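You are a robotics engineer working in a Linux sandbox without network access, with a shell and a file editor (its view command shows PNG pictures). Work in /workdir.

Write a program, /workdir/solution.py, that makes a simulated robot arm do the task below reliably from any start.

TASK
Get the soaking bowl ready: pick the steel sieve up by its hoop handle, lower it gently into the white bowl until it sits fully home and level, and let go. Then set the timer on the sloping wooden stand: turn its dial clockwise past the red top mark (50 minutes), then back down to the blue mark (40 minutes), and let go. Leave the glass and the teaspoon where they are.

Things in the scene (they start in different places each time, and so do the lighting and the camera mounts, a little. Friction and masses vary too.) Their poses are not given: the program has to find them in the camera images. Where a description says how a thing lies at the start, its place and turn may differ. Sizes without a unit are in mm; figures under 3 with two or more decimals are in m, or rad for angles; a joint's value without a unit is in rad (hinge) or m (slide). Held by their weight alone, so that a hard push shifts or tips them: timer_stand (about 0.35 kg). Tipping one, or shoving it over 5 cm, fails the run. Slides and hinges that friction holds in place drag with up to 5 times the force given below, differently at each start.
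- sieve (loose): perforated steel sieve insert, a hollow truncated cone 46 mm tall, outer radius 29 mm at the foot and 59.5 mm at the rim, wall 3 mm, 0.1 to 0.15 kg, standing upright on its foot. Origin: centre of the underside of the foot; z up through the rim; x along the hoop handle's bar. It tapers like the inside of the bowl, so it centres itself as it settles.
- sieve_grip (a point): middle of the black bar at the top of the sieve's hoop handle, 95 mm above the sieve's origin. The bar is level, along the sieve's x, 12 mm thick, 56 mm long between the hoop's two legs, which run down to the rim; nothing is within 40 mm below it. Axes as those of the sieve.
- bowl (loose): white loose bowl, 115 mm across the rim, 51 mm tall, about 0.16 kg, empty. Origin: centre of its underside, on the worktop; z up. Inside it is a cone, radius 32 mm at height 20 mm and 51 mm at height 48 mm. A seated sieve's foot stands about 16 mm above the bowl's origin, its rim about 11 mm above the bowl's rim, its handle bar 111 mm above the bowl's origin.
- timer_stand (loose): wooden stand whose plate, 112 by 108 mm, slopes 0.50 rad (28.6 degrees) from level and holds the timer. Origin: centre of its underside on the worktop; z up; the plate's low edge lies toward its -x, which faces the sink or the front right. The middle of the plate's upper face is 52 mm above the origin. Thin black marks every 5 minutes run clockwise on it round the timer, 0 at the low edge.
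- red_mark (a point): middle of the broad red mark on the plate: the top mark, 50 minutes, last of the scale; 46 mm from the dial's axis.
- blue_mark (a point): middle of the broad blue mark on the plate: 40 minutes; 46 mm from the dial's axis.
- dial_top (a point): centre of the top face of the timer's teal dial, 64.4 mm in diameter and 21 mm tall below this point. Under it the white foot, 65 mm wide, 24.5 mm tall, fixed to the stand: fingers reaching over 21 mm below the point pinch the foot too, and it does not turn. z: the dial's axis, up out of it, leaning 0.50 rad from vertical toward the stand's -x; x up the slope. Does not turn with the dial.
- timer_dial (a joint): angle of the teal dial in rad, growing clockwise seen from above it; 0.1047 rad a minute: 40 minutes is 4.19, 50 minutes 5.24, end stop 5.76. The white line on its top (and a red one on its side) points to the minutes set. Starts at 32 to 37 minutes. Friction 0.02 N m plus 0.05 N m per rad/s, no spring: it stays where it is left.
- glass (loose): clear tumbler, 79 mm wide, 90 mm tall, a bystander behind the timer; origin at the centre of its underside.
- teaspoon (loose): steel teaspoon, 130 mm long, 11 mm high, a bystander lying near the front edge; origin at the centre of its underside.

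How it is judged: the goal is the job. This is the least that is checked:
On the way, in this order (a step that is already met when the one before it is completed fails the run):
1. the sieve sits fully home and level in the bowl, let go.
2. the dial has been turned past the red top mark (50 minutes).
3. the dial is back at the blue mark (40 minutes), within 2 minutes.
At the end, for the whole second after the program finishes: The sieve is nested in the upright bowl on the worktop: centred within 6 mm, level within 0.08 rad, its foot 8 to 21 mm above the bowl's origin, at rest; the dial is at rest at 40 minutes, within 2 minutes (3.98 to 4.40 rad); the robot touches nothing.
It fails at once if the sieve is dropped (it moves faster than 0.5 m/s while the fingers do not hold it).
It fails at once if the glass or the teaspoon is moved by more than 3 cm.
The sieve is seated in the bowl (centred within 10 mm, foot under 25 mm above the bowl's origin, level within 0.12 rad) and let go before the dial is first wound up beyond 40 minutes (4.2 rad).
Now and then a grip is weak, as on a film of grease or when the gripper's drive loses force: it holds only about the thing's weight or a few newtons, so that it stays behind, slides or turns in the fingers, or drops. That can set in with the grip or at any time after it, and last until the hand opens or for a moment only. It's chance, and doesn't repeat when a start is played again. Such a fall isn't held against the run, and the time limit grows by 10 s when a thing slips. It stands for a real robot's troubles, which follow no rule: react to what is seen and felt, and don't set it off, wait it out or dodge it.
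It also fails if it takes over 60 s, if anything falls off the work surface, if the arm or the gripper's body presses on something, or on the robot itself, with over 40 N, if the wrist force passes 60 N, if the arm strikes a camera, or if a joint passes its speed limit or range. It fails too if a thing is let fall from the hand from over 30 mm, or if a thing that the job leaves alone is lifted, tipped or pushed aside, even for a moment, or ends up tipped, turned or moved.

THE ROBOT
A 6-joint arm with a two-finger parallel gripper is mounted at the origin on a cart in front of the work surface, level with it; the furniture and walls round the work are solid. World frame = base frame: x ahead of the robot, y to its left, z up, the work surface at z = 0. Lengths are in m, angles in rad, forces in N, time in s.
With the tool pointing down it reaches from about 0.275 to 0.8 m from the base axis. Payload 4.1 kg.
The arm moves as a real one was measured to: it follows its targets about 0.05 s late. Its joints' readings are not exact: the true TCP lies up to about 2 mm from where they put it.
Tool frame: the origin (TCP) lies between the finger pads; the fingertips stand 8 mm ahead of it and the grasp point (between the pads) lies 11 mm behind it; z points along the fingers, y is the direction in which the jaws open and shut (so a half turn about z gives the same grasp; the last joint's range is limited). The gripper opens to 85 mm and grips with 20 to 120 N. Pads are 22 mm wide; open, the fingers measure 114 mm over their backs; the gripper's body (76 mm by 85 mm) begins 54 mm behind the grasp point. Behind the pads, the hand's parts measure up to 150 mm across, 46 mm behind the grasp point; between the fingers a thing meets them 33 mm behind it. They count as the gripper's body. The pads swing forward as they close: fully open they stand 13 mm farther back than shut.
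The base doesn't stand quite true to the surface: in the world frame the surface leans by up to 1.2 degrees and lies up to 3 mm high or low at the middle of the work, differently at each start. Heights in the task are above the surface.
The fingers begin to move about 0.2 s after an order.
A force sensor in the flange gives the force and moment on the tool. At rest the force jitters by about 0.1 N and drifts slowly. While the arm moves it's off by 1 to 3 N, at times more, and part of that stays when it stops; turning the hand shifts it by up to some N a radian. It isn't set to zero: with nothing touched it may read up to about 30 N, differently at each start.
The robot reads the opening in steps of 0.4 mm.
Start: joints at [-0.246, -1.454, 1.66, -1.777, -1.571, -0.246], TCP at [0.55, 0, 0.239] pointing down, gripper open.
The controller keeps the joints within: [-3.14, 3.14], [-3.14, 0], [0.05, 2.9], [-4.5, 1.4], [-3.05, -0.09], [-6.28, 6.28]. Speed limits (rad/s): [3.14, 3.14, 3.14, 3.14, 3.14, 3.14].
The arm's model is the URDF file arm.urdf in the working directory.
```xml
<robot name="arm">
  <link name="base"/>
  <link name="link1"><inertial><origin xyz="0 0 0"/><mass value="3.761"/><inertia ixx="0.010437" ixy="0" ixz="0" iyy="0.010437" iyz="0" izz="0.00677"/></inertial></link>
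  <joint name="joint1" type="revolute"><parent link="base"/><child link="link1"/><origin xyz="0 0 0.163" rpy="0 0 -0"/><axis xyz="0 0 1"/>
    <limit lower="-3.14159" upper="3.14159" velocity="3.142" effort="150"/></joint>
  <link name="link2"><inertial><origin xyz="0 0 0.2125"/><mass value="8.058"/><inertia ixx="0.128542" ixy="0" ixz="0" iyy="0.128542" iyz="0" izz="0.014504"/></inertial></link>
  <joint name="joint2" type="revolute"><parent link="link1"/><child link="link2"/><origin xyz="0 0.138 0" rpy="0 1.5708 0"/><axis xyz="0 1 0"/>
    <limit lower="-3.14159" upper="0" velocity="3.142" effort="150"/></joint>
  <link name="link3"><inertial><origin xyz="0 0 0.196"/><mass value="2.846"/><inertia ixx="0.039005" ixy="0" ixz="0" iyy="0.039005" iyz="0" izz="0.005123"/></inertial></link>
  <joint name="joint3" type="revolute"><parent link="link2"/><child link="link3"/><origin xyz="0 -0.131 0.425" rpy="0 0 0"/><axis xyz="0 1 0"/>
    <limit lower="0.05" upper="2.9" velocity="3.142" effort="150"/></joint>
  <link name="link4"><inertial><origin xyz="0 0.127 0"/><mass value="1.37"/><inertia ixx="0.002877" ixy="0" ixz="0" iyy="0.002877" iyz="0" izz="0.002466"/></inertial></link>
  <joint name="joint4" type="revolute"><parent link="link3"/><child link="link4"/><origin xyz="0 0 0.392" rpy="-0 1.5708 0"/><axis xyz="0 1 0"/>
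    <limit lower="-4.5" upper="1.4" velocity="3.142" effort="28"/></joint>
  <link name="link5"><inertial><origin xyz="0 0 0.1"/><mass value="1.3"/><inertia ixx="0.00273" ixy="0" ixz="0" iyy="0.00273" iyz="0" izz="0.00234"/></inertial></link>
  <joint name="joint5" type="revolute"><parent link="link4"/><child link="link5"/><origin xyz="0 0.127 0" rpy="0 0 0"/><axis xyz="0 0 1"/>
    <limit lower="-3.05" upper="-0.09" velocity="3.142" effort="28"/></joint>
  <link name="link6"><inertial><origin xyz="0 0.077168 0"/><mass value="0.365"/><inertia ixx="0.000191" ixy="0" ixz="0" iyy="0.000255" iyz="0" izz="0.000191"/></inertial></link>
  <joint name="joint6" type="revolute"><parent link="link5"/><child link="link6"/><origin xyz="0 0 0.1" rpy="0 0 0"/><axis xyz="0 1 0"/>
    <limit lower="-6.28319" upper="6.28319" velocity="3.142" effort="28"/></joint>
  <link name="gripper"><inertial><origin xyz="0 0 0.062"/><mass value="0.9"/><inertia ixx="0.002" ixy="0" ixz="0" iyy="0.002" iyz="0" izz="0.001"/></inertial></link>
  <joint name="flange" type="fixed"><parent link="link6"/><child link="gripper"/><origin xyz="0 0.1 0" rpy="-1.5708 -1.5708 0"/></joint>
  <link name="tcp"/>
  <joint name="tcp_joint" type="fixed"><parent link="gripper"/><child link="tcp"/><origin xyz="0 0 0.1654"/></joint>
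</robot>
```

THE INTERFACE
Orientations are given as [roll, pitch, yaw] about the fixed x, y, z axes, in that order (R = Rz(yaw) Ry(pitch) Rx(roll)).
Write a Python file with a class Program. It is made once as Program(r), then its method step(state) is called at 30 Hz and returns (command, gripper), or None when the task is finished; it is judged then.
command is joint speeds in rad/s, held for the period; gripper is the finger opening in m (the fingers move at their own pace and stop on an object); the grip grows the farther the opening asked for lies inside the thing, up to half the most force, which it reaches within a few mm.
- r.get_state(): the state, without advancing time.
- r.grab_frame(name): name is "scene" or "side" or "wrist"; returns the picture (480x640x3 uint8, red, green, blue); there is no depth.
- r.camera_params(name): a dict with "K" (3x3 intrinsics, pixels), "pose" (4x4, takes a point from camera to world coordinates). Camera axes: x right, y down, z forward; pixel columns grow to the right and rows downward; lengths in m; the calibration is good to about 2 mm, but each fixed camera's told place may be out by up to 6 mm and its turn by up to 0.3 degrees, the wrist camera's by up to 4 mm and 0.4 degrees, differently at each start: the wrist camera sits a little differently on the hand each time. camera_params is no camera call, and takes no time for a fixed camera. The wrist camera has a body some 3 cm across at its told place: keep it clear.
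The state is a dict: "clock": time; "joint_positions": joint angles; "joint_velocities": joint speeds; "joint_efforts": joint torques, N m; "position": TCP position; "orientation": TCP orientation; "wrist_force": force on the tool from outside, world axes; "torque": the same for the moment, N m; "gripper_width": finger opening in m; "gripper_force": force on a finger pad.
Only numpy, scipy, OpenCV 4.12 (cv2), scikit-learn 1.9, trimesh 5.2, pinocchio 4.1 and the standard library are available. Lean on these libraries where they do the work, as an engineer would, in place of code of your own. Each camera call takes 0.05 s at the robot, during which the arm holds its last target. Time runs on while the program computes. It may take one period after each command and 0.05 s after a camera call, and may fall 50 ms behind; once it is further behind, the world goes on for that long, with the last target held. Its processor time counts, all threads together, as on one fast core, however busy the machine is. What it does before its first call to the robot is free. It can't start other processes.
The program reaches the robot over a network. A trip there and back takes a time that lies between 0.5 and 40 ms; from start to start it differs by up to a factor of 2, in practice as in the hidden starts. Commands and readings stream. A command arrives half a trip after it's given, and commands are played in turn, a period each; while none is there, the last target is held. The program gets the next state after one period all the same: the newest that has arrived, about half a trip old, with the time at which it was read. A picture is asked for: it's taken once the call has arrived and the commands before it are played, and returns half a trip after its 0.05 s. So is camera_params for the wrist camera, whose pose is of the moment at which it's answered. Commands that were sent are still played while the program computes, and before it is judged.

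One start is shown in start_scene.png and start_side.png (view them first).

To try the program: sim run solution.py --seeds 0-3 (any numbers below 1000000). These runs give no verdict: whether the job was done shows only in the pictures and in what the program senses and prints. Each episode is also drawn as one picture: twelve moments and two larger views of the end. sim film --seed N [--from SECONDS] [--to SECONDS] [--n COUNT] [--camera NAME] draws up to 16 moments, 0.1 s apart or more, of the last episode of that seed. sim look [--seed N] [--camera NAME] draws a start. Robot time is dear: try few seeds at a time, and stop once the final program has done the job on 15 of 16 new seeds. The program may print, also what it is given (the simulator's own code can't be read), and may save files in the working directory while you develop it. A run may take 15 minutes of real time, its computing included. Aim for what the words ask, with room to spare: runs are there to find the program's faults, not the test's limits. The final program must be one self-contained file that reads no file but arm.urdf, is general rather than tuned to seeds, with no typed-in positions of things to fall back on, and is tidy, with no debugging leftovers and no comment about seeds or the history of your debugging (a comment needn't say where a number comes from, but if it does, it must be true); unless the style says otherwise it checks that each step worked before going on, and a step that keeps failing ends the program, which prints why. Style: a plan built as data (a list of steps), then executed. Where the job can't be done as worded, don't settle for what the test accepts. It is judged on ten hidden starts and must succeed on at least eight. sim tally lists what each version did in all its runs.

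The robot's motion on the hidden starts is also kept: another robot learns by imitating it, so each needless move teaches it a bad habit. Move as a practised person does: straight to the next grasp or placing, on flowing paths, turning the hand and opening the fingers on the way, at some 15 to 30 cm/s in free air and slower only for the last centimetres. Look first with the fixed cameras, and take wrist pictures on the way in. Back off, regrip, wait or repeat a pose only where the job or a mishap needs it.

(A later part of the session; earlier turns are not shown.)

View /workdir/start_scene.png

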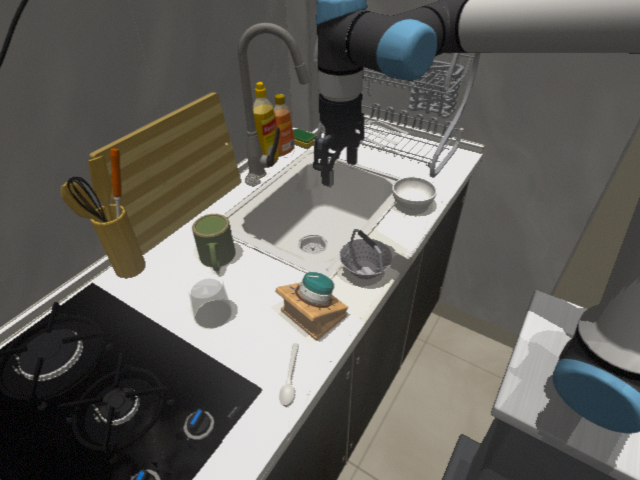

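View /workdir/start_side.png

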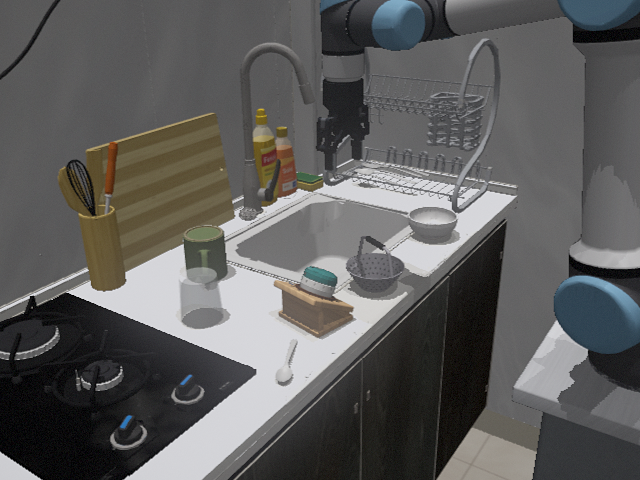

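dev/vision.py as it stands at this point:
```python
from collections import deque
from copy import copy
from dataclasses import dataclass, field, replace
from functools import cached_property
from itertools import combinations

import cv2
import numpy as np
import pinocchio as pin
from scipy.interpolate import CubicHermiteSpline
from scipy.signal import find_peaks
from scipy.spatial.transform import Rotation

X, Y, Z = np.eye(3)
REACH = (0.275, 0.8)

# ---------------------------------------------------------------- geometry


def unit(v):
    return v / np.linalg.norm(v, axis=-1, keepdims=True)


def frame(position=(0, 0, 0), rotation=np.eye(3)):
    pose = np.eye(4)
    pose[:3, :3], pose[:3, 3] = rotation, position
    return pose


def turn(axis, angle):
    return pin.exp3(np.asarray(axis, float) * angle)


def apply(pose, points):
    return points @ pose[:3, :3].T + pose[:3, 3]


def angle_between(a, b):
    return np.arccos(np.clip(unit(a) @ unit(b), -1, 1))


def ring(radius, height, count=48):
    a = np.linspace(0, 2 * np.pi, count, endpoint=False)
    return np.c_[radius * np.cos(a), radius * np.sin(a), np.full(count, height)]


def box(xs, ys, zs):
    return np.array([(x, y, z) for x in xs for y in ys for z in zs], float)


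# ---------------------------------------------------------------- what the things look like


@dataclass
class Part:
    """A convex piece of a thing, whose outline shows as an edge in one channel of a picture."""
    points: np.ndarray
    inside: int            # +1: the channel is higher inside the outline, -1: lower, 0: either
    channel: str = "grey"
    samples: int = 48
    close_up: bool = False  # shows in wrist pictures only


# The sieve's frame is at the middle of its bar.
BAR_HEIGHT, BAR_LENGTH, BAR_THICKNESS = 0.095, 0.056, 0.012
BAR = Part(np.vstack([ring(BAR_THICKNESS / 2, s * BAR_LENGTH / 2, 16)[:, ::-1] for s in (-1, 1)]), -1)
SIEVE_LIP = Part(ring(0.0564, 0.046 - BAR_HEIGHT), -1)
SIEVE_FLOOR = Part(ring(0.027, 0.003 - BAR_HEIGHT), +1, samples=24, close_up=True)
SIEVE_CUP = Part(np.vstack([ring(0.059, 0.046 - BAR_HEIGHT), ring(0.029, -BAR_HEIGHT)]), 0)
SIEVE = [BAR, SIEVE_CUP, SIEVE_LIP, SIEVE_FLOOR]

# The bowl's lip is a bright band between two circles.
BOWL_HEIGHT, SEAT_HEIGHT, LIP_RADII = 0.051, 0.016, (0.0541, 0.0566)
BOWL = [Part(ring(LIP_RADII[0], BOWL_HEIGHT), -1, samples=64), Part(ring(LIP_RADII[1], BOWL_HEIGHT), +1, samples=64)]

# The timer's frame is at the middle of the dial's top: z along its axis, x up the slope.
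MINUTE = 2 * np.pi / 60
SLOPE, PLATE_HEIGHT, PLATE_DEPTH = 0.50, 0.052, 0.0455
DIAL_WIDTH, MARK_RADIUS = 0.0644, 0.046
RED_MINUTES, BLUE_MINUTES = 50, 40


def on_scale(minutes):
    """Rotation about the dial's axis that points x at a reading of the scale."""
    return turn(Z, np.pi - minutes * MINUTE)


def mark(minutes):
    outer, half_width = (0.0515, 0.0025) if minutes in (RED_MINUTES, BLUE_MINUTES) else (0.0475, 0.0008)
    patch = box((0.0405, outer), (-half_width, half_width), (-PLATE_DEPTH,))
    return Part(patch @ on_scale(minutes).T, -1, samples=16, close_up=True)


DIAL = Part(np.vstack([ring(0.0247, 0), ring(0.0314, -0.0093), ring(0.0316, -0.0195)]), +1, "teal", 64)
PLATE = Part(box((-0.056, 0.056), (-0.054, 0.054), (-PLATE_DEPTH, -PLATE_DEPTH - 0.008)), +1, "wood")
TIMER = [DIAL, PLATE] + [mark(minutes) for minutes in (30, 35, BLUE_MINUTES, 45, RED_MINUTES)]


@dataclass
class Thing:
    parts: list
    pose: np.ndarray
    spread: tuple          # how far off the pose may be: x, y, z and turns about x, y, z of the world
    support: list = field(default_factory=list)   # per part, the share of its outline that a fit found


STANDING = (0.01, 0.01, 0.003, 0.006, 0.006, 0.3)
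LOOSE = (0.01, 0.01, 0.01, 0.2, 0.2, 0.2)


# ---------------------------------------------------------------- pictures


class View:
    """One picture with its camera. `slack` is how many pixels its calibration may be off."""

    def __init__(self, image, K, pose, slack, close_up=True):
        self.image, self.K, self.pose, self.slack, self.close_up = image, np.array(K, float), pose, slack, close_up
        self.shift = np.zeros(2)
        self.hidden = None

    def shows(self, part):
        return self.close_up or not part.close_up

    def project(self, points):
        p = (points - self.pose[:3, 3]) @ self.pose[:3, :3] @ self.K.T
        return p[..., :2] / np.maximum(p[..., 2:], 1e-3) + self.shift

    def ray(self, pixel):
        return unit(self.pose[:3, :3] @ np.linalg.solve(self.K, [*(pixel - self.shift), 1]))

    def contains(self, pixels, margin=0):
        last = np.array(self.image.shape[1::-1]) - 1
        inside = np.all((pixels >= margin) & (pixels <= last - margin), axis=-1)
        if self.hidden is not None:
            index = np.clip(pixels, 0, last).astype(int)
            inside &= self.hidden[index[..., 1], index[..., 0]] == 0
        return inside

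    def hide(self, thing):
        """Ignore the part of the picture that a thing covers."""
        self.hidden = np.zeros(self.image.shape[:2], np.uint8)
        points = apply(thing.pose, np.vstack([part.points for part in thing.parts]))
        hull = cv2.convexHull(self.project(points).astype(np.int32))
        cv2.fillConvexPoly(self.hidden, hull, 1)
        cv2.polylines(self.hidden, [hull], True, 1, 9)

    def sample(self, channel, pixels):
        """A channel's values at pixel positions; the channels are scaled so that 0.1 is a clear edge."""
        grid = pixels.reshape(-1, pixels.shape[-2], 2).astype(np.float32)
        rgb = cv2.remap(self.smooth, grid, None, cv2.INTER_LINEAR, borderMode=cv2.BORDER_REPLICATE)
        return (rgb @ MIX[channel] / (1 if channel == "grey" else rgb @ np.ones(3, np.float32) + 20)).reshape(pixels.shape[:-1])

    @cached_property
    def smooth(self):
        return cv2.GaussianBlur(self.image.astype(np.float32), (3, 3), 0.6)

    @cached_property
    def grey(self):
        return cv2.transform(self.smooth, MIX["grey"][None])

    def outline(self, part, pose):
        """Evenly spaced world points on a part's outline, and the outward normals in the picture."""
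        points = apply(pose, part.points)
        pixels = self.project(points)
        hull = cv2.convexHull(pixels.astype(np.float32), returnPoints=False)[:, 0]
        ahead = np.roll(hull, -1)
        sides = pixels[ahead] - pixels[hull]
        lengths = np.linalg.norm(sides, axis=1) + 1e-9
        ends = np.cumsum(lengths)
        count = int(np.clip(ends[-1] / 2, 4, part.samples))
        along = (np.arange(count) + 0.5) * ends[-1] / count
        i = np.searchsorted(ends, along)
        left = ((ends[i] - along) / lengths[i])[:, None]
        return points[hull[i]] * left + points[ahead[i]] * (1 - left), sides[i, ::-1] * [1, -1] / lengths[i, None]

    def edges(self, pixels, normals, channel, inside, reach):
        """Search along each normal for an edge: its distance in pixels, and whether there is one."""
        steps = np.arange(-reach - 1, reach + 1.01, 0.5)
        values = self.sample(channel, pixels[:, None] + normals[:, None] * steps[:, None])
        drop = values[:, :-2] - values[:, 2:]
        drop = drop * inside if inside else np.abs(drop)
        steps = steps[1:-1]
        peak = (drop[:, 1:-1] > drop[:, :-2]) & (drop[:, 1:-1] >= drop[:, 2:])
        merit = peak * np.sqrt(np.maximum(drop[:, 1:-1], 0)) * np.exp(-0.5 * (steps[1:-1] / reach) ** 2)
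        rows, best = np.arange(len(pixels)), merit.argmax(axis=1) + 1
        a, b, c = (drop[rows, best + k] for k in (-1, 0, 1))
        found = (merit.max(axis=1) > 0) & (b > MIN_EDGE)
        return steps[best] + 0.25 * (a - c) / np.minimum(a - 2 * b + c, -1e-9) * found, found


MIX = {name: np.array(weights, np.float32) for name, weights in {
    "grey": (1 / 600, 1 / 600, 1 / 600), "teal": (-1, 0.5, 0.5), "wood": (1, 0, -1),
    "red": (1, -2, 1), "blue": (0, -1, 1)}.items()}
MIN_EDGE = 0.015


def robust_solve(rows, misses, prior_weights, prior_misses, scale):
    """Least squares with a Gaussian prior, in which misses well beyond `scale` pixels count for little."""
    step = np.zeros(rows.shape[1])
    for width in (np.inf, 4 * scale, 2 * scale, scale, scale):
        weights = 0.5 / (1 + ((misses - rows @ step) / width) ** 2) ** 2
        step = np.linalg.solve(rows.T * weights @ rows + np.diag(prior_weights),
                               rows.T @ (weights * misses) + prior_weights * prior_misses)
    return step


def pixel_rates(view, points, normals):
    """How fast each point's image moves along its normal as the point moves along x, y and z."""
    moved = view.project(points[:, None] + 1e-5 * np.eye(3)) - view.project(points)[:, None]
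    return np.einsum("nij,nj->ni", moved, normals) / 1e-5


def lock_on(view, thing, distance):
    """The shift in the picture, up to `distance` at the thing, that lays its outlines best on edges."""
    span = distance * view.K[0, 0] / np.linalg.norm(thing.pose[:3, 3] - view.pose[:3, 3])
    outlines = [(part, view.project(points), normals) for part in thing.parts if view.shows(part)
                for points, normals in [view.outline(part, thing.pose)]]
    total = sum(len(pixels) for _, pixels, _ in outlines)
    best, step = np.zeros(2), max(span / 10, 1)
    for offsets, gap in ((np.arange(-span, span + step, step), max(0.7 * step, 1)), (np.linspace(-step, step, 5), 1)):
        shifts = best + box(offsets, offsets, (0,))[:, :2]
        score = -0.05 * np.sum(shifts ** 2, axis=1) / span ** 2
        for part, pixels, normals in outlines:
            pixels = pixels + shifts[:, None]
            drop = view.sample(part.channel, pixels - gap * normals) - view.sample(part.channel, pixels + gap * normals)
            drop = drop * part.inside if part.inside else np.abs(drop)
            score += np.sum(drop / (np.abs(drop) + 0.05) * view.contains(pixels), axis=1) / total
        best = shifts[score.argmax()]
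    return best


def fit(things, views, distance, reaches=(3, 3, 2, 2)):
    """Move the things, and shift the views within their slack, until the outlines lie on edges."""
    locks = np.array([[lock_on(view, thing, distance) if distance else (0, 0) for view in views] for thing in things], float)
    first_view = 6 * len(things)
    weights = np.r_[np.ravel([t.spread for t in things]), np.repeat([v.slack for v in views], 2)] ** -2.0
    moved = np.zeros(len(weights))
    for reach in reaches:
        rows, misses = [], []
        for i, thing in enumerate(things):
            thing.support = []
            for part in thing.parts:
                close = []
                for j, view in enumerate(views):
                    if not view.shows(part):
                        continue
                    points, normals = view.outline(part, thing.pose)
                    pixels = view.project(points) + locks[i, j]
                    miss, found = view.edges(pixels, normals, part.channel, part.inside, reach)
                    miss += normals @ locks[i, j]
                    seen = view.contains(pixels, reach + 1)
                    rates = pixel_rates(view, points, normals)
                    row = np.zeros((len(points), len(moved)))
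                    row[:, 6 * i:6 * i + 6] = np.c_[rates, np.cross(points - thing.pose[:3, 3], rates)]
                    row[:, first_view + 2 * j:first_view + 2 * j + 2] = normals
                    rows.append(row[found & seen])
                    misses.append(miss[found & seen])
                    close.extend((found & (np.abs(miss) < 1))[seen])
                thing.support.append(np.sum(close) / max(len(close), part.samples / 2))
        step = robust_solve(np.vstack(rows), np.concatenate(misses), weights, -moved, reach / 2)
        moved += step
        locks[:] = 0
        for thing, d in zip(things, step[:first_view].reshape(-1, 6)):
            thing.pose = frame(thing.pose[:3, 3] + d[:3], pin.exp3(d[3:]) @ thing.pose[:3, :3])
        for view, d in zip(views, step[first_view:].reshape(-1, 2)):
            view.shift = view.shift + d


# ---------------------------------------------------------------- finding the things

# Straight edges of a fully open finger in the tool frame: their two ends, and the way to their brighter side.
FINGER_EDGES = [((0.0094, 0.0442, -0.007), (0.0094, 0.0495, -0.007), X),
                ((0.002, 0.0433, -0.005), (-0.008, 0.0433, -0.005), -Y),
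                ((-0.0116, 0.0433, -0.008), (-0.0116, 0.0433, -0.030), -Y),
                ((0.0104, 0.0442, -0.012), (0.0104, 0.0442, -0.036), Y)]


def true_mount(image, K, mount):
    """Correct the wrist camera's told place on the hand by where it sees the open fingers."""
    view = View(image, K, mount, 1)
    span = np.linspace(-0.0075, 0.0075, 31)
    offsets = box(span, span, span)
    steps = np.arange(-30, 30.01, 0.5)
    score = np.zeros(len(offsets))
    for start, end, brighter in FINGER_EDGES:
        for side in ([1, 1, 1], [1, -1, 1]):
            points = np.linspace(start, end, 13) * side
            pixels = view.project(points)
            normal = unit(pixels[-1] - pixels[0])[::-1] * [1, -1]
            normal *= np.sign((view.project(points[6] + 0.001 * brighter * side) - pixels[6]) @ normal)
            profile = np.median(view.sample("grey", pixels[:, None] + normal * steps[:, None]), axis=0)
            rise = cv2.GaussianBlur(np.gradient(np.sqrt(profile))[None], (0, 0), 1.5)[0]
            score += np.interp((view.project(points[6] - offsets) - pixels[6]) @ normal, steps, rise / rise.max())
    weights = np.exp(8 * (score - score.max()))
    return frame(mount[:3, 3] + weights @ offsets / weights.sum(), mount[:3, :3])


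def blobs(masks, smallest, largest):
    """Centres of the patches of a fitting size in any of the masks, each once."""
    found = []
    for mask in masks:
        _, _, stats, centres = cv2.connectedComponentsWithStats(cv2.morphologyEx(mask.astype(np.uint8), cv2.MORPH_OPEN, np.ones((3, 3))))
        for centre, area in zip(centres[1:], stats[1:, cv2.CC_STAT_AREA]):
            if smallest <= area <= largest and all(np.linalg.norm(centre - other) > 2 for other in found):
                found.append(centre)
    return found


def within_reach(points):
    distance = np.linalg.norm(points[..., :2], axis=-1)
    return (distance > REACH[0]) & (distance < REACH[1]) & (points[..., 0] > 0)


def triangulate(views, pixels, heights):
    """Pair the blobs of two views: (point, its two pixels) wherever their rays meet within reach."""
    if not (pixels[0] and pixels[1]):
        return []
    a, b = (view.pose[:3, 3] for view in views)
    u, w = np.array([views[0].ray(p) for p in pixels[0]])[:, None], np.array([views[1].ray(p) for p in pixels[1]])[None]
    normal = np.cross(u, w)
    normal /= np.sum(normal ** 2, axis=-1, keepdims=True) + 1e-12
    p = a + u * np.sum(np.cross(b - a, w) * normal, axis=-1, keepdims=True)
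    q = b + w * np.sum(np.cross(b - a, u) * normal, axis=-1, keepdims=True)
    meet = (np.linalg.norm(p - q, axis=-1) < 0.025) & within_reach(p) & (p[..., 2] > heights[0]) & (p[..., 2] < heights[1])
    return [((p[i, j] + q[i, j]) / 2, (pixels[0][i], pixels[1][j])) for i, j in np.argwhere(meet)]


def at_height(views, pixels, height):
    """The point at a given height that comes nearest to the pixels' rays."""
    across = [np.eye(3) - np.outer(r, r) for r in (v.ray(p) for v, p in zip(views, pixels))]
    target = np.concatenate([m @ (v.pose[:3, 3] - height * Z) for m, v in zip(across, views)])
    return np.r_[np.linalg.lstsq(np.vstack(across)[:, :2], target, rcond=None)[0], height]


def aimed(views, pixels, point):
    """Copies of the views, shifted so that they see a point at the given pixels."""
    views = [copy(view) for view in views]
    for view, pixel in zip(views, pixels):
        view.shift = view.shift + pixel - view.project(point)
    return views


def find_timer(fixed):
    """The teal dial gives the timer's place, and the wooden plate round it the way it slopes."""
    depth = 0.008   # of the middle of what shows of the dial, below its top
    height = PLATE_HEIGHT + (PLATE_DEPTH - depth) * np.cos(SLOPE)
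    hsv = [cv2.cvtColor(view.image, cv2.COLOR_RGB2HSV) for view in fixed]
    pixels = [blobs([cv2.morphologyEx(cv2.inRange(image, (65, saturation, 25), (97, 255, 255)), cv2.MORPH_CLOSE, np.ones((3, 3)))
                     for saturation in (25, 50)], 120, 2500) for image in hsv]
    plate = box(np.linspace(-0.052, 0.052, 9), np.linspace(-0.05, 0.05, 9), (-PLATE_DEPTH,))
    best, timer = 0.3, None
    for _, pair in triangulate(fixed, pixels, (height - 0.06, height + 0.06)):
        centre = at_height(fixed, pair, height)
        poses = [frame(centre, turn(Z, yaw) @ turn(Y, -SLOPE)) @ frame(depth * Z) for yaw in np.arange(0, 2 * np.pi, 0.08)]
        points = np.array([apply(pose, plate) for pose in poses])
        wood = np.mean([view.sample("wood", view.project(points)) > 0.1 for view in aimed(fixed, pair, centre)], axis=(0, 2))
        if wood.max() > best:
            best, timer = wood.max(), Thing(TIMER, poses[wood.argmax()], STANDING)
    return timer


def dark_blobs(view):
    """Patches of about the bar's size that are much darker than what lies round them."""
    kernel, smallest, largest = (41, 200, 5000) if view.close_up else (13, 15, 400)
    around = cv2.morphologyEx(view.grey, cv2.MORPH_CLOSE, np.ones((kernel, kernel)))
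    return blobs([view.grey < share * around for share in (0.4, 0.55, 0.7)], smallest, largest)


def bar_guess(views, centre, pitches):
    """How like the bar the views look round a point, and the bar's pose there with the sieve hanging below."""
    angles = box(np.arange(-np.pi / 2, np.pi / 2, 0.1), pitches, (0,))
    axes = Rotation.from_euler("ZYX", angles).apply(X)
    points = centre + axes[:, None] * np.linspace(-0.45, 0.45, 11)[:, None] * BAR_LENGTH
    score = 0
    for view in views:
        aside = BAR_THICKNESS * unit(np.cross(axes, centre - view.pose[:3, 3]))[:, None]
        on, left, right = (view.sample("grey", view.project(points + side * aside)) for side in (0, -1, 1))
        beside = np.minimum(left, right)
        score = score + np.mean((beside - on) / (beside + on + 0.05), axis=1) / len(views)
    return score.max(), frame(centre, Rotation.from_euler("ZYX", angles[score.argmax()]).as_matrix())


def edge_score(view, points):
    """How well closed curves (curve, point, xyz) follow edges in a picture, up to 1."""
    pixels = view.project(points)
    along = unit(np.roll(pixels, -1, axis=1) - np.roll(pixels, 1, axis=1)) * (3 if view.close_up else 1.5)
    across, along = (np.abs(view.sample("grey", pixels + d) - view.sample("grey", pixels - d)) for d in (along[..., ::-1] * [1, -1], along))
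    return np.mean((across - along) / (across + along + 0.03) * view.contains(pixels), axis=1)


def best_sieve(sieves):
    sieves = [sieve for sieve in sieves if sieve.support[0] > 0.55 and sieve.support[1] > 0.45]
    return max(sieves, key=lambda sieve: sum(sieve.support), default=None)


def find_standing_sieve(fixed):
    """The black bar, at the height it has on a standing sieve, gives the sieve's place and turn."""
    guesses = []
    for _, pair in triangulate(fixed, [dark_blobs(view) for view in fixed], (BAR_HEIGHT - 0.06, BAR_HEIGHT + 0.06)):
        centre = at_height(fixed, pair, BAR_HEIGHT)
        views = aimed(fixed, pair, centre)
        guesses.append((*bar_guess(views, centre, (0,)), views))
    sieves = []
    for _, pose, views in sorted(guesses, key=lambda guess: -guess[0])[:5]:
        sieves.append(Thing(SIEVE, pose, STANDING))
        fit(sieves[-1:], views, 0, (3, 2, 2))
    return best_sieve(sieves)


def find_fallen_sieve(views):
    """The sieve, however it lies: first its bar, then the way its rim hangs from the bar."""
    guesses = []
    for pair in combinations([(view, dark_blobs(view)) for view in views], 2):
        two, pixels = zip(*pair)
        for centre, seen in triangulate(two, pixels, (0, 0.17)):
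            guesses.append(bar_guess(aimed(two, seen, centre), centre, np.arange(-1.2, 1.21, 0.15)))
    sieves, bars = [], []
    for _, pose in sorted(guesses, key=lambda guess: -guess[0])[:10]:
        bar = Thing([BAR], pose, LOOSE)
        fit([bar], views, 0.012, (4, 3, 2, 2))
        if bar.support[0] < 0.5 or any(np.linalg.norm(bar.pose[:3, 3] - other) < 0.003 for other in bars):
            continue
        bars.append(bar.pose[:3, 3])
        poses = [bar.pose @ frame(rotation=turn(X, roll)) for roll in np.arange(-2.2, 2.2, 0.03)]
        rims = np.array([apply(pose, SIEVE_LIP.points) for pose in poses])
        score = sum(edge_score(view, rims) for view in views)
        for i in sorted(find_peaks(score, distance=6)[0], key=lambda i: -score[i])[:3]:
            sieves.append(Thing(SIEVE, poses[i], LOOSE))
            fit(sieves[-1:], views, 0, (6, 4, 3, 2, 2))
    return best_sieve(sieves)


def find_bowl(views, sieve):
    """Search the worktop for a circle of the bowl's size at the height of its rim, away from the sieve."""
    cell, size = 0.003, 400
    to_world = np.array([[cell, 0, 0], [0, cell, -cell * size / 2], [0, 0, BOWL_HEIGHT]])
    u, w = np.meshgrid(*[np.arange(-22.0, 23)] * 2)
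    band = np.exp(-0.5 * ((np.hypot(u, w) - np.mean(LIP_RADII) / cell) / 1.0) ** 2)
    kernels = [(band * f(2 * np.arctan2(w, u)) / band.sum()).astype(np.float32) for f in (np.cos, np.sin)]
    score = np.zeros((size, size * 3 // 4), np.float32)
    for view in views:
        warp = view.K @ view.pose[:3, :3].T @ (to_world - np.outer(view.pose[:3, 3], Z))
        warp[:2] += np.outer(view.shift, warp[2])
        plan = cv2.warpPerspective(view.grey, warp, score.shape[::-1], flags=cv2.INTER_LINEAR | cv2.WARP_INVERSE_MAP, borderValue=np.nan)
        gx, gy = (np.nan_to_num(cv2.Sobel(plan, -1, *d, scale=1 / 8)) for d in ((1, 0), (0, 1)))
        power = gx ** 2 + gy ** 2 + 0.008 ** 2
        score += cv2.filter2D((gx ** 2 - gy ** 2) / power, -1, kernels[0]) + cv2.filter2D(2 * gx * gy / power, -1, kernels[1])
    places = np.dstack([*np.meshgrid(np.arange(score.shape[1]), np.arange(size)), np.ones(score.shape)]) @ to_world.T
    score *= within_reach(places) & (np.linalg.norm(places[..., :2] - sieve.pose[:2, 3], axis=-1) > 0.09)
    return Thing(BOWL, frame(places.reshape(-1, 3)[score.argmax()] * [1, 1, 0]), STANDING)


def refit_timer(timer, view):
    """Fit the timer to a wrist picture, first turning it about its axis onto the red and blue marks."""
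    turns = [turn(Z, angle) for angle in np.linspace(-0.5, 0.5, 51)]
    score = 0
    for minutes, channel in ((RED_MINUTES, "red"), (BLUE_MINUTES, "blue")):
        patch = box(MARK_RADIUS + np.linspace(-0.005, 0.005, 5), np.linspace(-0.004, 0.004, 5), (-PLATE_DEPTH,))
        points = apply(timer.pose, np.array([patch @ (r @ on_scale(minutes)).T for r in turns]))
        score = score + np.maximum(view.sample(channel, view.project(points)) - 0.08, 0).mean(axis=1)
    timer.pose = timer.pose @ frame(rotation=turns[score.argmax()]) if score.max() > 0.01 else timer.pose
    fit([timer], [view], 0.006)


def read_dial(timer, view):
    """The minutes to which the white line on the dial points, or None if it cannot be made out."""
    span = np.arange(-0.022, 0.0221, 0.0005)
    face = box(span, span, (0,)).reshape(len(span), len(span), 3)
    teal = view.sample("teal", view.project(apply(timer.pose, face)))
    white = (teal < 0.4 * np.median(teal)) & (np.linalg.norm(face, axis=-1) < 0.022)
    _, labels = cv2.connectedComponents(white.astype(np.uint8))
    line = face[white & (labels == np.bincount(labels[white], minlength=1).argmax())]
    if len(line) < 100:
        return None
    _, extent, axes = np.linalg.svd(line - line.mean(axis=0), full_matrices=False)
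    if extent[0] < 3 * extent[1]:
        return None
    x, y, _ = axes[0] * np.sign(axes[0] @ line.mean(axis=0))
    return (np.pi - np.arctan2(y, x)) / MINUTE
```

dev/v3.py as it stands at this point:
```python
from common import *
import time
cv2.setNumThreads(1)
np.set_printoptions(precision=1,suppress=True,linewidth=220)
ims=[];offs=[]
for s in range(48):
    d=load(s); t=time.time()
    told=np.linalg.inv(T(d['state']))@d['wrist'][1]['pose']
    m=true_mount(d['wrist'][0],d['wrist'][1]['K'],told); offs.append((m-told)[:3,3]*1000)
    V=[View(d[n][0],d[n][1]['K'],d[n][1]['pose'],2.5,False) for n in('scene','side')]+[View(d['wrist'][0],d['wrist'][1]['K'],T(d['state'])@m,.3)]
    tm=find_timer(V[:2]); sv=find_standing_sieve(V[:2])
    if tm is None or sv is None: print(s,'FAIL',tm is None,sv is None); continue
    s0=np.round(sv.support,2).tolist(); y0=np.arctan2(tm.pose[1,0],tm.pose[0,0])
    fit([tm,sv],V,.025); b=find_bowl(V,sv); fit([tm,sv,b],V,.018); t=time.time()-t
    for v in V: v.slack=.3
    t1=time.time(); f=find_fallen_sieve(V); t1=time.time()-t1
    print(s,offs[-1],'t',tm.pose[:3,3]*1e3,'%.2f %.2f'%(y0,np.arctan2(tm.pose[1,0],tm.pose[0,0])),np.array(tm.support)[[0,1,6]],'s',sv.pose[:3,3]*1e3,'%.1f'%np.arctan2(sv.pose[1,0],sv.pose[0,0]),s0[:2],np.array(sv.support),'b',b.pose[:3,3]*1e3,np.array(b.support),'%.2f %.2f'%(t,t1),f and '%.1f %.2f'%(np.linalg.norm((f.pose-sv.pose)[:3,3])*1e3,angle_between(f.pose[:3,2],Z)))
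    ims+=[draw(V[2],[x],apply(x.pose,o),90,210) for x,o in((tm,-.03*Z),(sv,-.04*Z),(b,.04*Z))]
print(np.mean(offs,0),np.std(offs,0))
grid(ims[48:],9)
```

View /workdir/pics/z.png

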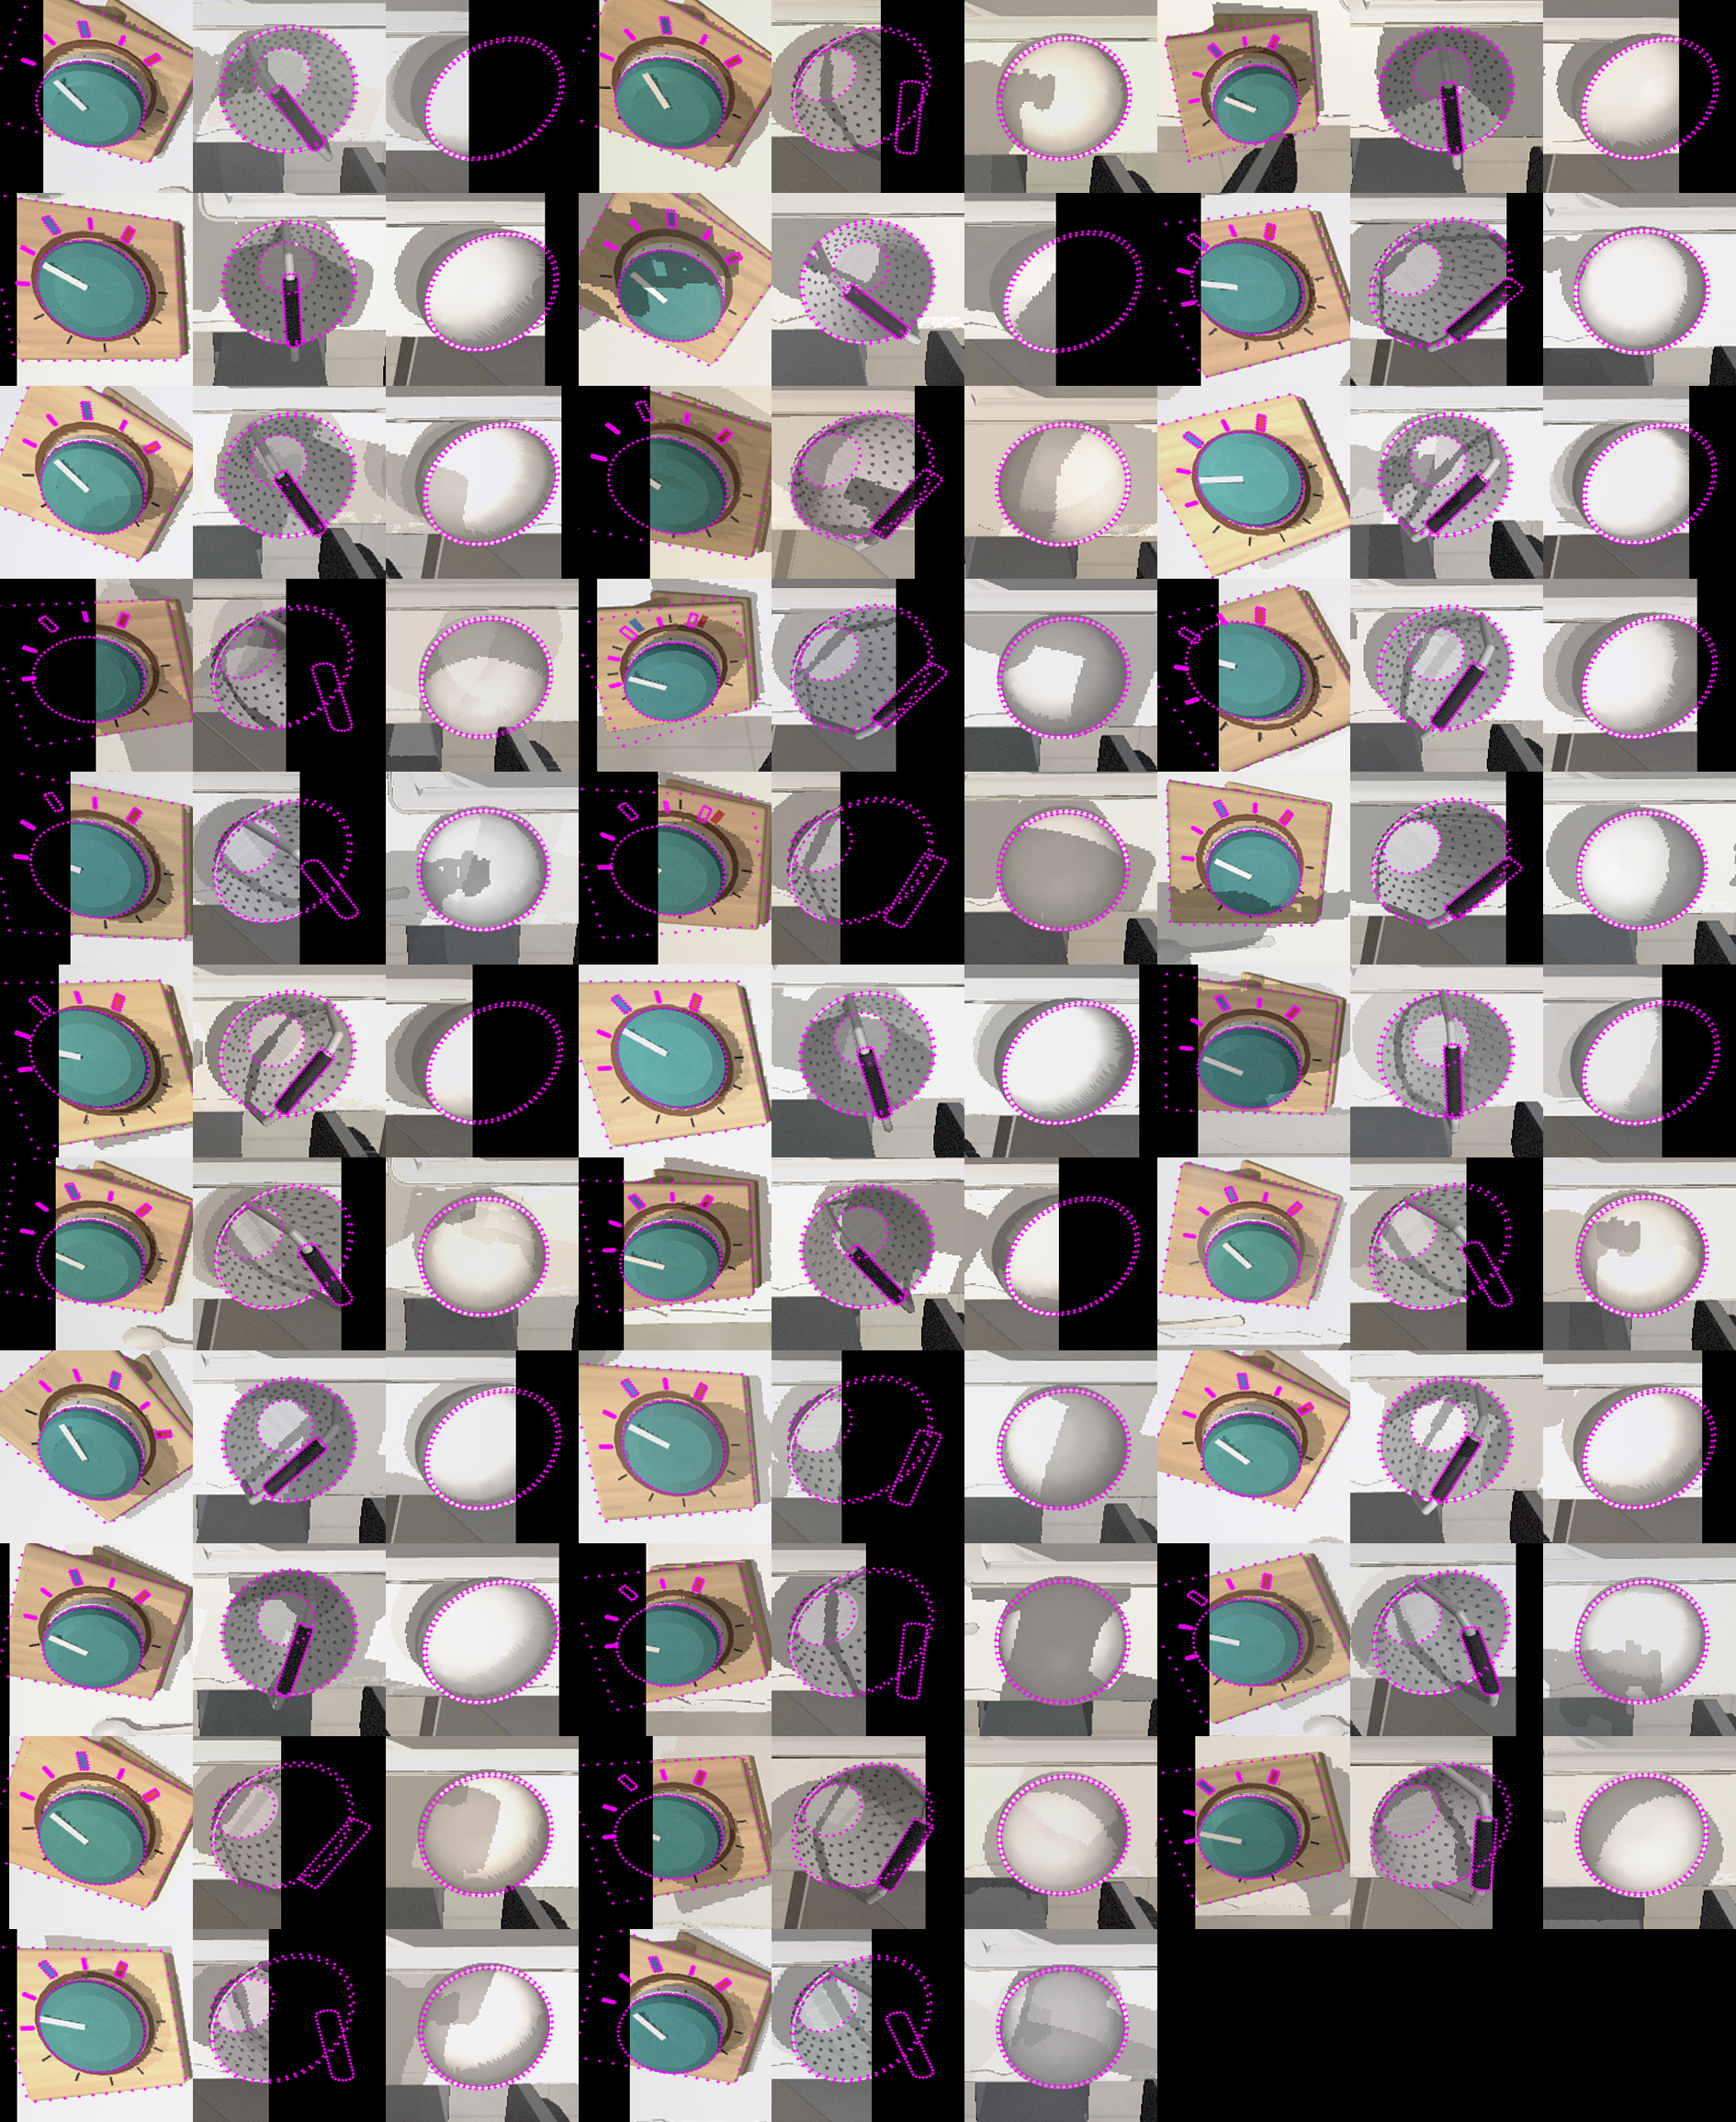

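```bash
cd /workdir/dev; python - <<'E'
s=open('vision.py').read()
a=s.index('def refit_timer');b=s.index('def read_dial')
s=s[:a]+'''def turn_onto_marks(timer, view):
    """Turn the stand on the worktop until its red and blue marks lie where a wrist picture shows them."""
    poses = [frame(timer.pose[:3, 3], turn(Z, angle) @ timer.pose[:3, :3]) for angle in np.linspace(-0.6, 0.6, 49)]
    patch = box(MARK_RADIUS + np.linspace(-0.005, 0.005, 5), np.linspace(-0.004, 0.004, 5), (-PLATE_DEPTH,))
    score = 0
    for minutes, channel, least in ((RED_MINUTES, "red", 0.15), (BLUE_MINUTES, "blue", 0.05)):
        pixels = view.project(np.array([apply(pose, patch @ on_scale(minutes).T) for pose in poses]))
        score = score + np.mean(np.maximum(view.sample(channel, pixels) - least, 0) * view.contains(pixels), axis=1)
    if score.max() > 0.01:
        timer.pose = poses[score.argmax()]


'''+s[b:]
a=s.index('def find_fallen_sieve');b=s.index('def find_bowl')
s=s[:a]+'''def find_fallen_sieve(views, near):
    """The sieve, however it lies near a point: first its bar, then the way its rim hangs from the bar."""
    guesses = []
    for pair in combinations([(view, dark_blobs(view)) for view in views], 2):
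        two, pixels = zip(*pair)
        for centre, seen in triangulate(two, pixels, (0, 0.17), 0.01):
            if np.linalg.norm(centre[:2] - near[:2]) < 0.22:
                guesses.append(bar_guess(aimed(two, seen, centre), centre, np.arange(-1.2, 1.21, 0.15)))
    sieves = []
    for _, pose in sorted(guesses, key=lambda guess: -guess[0])[:8]:
        bar = Thing([BAR], pose, LOOSE)
        fit([bar], views, 0.008, (4, 3, 2, 2))
        if bar.support[0] < 0.5:
            continue
        poses = [bar.pose @ frame(rotation=turn(X, roll)) for roll in np.arange(-2.2, 2.2, 0.03)]
        rims = np.array([apply(pose, SIEVE_LIP.points) for pose in poses])
        score = sum(edge_score(view, rims) for view in views)
        for i in sorted(find_peaks(score, distance=6)[0], key=lambda i: -score[i])[:3]:
            sieves.append(Thing(SIEVE, poses[i], LOOSE))
            fit(sieves[-1:], views, 0, (6, 4, 3, 2, 2))
            if np.mean(sieves[-1].support[:3]) > 0.75:
                return sieves[-1]
    return best_sieve(sieves)


'''+s[b:]
s=s.replace("def triangulate(views, pixels, heights):","def triangulate(views, pixels, heights, gap=0.025):").replace("axis=-1) < 0.025) & within","axis=-1) < gap) & within")
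s=s.replace("        fit(sieves[-1:], views, 0, (3, 2, 2))\n","        fit(sieves[-1:], views, 0, (3, 2, 2))\n        if min(sieves[-1].support[:2]) > 0.75:\n            break\n")
open('vision.py','w').write(s)
s=open('v3.py').read()
s=s.replace("b=find_bowl(V,sv);","turn_onto_marks(tm,V[2]); b=find_bowl(V,sv);").replace("find_fallen_sieve(V)","find_fallen_sieve(V,sv.pose[:3,3])").replace("print(s,offs[-1],","print(s,").replace("'s',sv.pose[:3,3]*1e3,'%.1f'%np.arctan2(sv.pose[1,0],sv.pose[0,0]),s0[:2],np.array(sv.support),'b',b.pose[:3,3]*1e3,np.array(b.support),","")
open('v3.py','w').write(s)
E
python -m cProfile -s cumtime v3.py | head -85 | cut -c1-150
```

```text
0 t [625.7 133.   95.5] 1.60 1.42 [0.7 0.6 1. ] 0.64 0.42 0.5 0.02
1 t [609.3 189.3  90.8] 0.80 0.87 [0.7 0.4 0.9] 0.97 0.64 1.1 0.03
2 t [632.  140.1  92.8] 1.20 1.12 [0.6 0.3 1. ] 1.10 0.70 0.2 0.00
3 t [588.5 145.5  89.3] 1.44 1.36 [0.7 0.4 1. ] 1.09 1.55 None
4 t [601.7 180.6  92.4] 1.60 1.60 [0.6 0.3 0.1] 0.94 0.40 1.4 0.02
5 t [571.9 189.1  93.1] 1.68 1.66 [0.5 0.2 0.1] 0.83 0.66 0.7 0.02
6 t [557.  141.9  94.6] 1.20 1.21 [0.7 0.5 1. ] 0.64 0.49 3.3 0.04
7 t [592.7 137.4  94.7] 1.28 1.34 [0.7 0.4 1. ] 0.61 1.44 0.1 0.01
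8 t [596.8 197.1  90.5] 0.72 0.80 [0.8 0.4 0.9] 0.68 0.45 1.4 0.04
9 t [609.7 155.7  89.4] 0.96 1.02 [0.7 0.4 1. ] 0.80 0.55 1.0 0.03
10 t [573.8 225.1  93.9] 1.12 1.06 [0.7 0.4 0.9] 0.59 0.49 None
11 t [598.9 245.1  85.9] 1.68 1.66 [0.7 0.3 0.9] 0.76 0.71 14.0 0.74
12 t [496.8 249.5  88.7] 1.44 1.28 [0.6 0.3 0.9] 0.96 0.66 0.1 0.00
13 t [562.5 221.8  93.1] 0.80 0.85 [0.6 0.4 0.9] 1.10 1.24 0.3 0.01
14 t [612.5 163.7  90.7] 1.60 1.37 [0.8 0.5 0.9] 0.55 0.51 None
15 t [640.1 150.4  92.1] 1.60 1.60 [0.8 0.3 1. ] 0.78 0.54 0.4 0.02
16 t [575.  207.9  92.5] 0.96 0.96 [0.7 0.4 1. ] 0.91 0.56 0.6 0.02
17 t [593.2 184.2  94.8] 0.88 0.92 [0.7 0.3 1. ] 1.27 0.82 0.2 0.01
18 t [484.5 116.3  91.4] 1.68 1.57 [0.8 0.4 1. ] 0.94 0.71 0.3 0.01
19 t [631.9 174.1  93.5] 1.52 1.48 [0.8 0.3 1. ] 1.23 0.68 0.1 0.01
20 t [604.7 166.1  90.6] 0.80 0.86 [0.8 0.4 1. ] 0.62 0.39 0.1 0.01
21 t [606.7 202.9  91.4] 1.84 1.77 [0.8 0.4 0.9] 1.17 1.77 3.9 0.14
22 t [616.5 168.2  89.3] 0.88 0.95 [0.7 0.4 0.9] 0.68 0.55 1.4 0.13
23 t [617.7 217.6  92.6] 1.28 1.20 [0.8 0.3 0.9] 0.98 0.95 None
24 t [613.5 160.6  95.9] 1.84 1.89 [0.8 0.5 1. ] 0.80 0.56 0.7 0.03
25 t [554.1 253.3  91.6] 1.68 1.58 [0.6 0.3 1. ] 0.90 0.61 1.4 0.02
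26 t [494.5 208.   88.2] 1.76 1.49 [0.7 0.4 1. ] 1.28 0.90 1.6 0.02
27 t [626.9 211.6  98.4] 1.92 1.95 [0.7 0.4 0.9] 1.20 1.10 0.1 0.02
28 t [623.3 215.3  93.1] 1.44 1.40 [0.7 0.5 1. ] 1.09 0.39 0.3 0.00
29 t [591.2 235.2  87.2] 1.52 1.30 [0.6 0.2 1. ] 0.75 0.74 0.7 0.03
30 t [571.8 139.9  88.6] 1.44 1.37 [0.7 0.3 0.9] 0.69 0.48 0.2 0.01
31 t [633.6 207.5  94.8] 1.68 1.69 [0.8 0.5 0.9] 0.83 0.53 0.4 0.01
32 t [638.  156.4  93.4] 1.68 1.67 [0.8 0.5 1. ] 0.54 0.65 0.2 0.00
33 t [534.8 216.7  90.5] 1.36 1.29 [0.8 0.4 1. ] 0.70 0.44 1.1 0.03
34 t [556.4 222.9  90.1] 1.12 1.14 [0.7 0.3 0.9] 0.55 0.36 0.3 0.01
35 t [515.4 226.   93.9] 1.52 1.43 [0.6 0.3 1. ] 0.99 0.72 0.3 0.01
36 t [531.9 165.6  92.3] 1.20 1.19 [0.6 0.5 0.9] 0.87 0.98 1.4 0.02
37 t [626.3 164.3  87.2] 0.56 0.55 [0.9 0.5 1. ] 0.56 0.66 0.3 0.02
38 t [616.  146.6  90.2] 1.52 1.55 [0.8 0.4 1. ] 0.83 0.56 0.4 0.01
39 t [557.9 165.9  94.5] 0.88 0.98 [0.7 0.4 1. ] 0.42 0.23 0.7 0.02
40 t [551.5 187.6  92.6] 1.12 1.12 [0.6 0.3 1. ] 0.90 0.80 0.5 0.02
41 t [520.6 241.9  88. ] 1.76 1.62 [0.7 0.3 1. ] 0.50 0.60 1.8 0.07
42 t [555.7 215.9  97.9] 1.84 1.81 [0.6 0.5 1. ] 0.83 0.92 0.1 0.01
43 t [605.2 176.5  91.7] 0.96 0.99 [0.8 0.4 0.9] 0.76 0.64 0.2 0.01
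44 t [549.1 239.4  86.8] 1.76 1.59 [0.6 0.3 1. ] 0.61 0.82 14.4 0.75
45 t [531.5 215.6  92.5] 1.84 1.66 [0.7 0.3 1. ] 0.75 0.53 2.5 0.03
46 t [607.6 183.3  89.1] 1.68 1.59 [0.8 0.6 1. ] 0.40 0.43 0.5 0.02
47 t [545.3 226.6  87.2] 1.04 1.08 [0.6 0.3 0.9] 0.70 0.42 0.9 0.02
[-1.1  1.8  0.2] [1.9 1.5 1.7]
         53141486 function calls (53090563 primitive calls) in 77.217 seconds

   Ordered by: cumulative time

   ncalls  tottime  percall  cumtime  percall filename:lineno(function)
    893/1    0.050    0.000   77.221   77.221 {built-in method builtins.exec}
        1    0.065    0.065   77.221   77.221 v3.py:1(<module>)
       48    0.133    0.003   32.934    0.686 vision.py:413(find_fallen_sieve)
      240    0.269    0.001   27.709    0.115 vision.py:363(dark_blobs)
      336    0.254    0.001   27.048    0.080 vision.py:299(blobs)
    46887    0.775    0.000   25.330    0.001 {built-in method builtins.all}
  4419111    6.357    0.000   24.575    0.000 vision.py:305(<genexpr>)
       48    0.059    0.001   22.552    0.470 vision.py:397(find_standing_sieve)
  4498984   10.854    0.000   19.516    0.000 _linalg.py:2623(norm)
      545    1.190    0.002   19.147    0.035 vision.py:233(fit)
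     7976    2.847    0.000   12.417    0.002 vision.py:370(bar_guess)
    63808    0.780    0.000    6.594    0.000 vision.py:378(<genexpr>)
   167581    5.919    0.000    5.919    0.000 vision.py:125(project)
    84590    1.461    0.000    5.542    0.000 vision.py:148(sample)
       84    0.010    0.000    4.970    0.059 __init__.py:1(<module>)
     1218    1.099    0.001    4.809    0.004 vision.py:214(lock_on)
    27184    1.525    0.000    4.648    0.000 vision.py:162(outline)
  4380424    3.691    0.000    3.691    0.000 {method 'dot' of 'numpy.ndarray' objects}
       48    0.422    0.009    3.641    0.076 vision.py:438(find_bowl)
    23758    1.666    0.000    3.352    0.000 vision.py:177(edges)
      240    0.487    0.002    3.246    0.014 vision.py:315(triangulate)
    84590    3.184    0.000    3.184    0.000 {remap}
    40430    0.936    0.000    2.879    0.000 numeric.py:1556(cross)
    74080    0.459    0.000    2.546    0.000 vision.py:129(ray)
      144    1.716    0.012    2.520    0.018 common.py:7(draw)
   241028    2.184    0.000    2.184    0.000 {method 'reduce' of 'numpy.ufunc' objects}
      288    2.114    0.007    2.114    0.007 {filter2D}
    874/1    0.008    0.000    2.058    2.058 <frozen importlib._bootstrap>:1349(_find_and_load)
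    845/1    0.006    0.000    2.058    2.058 <frozen importlib._bootstrap>:1304(_find_and_load_unlocked)
    818/1    0.005    0.000    2.058    2.058 <frozen importlib._bootstrap>:911(_load_unlocked)
    667/1    0.003    0.000    2.058    2.058 <frozen importlib._bootstrap_external>:1017(exec_module)
```

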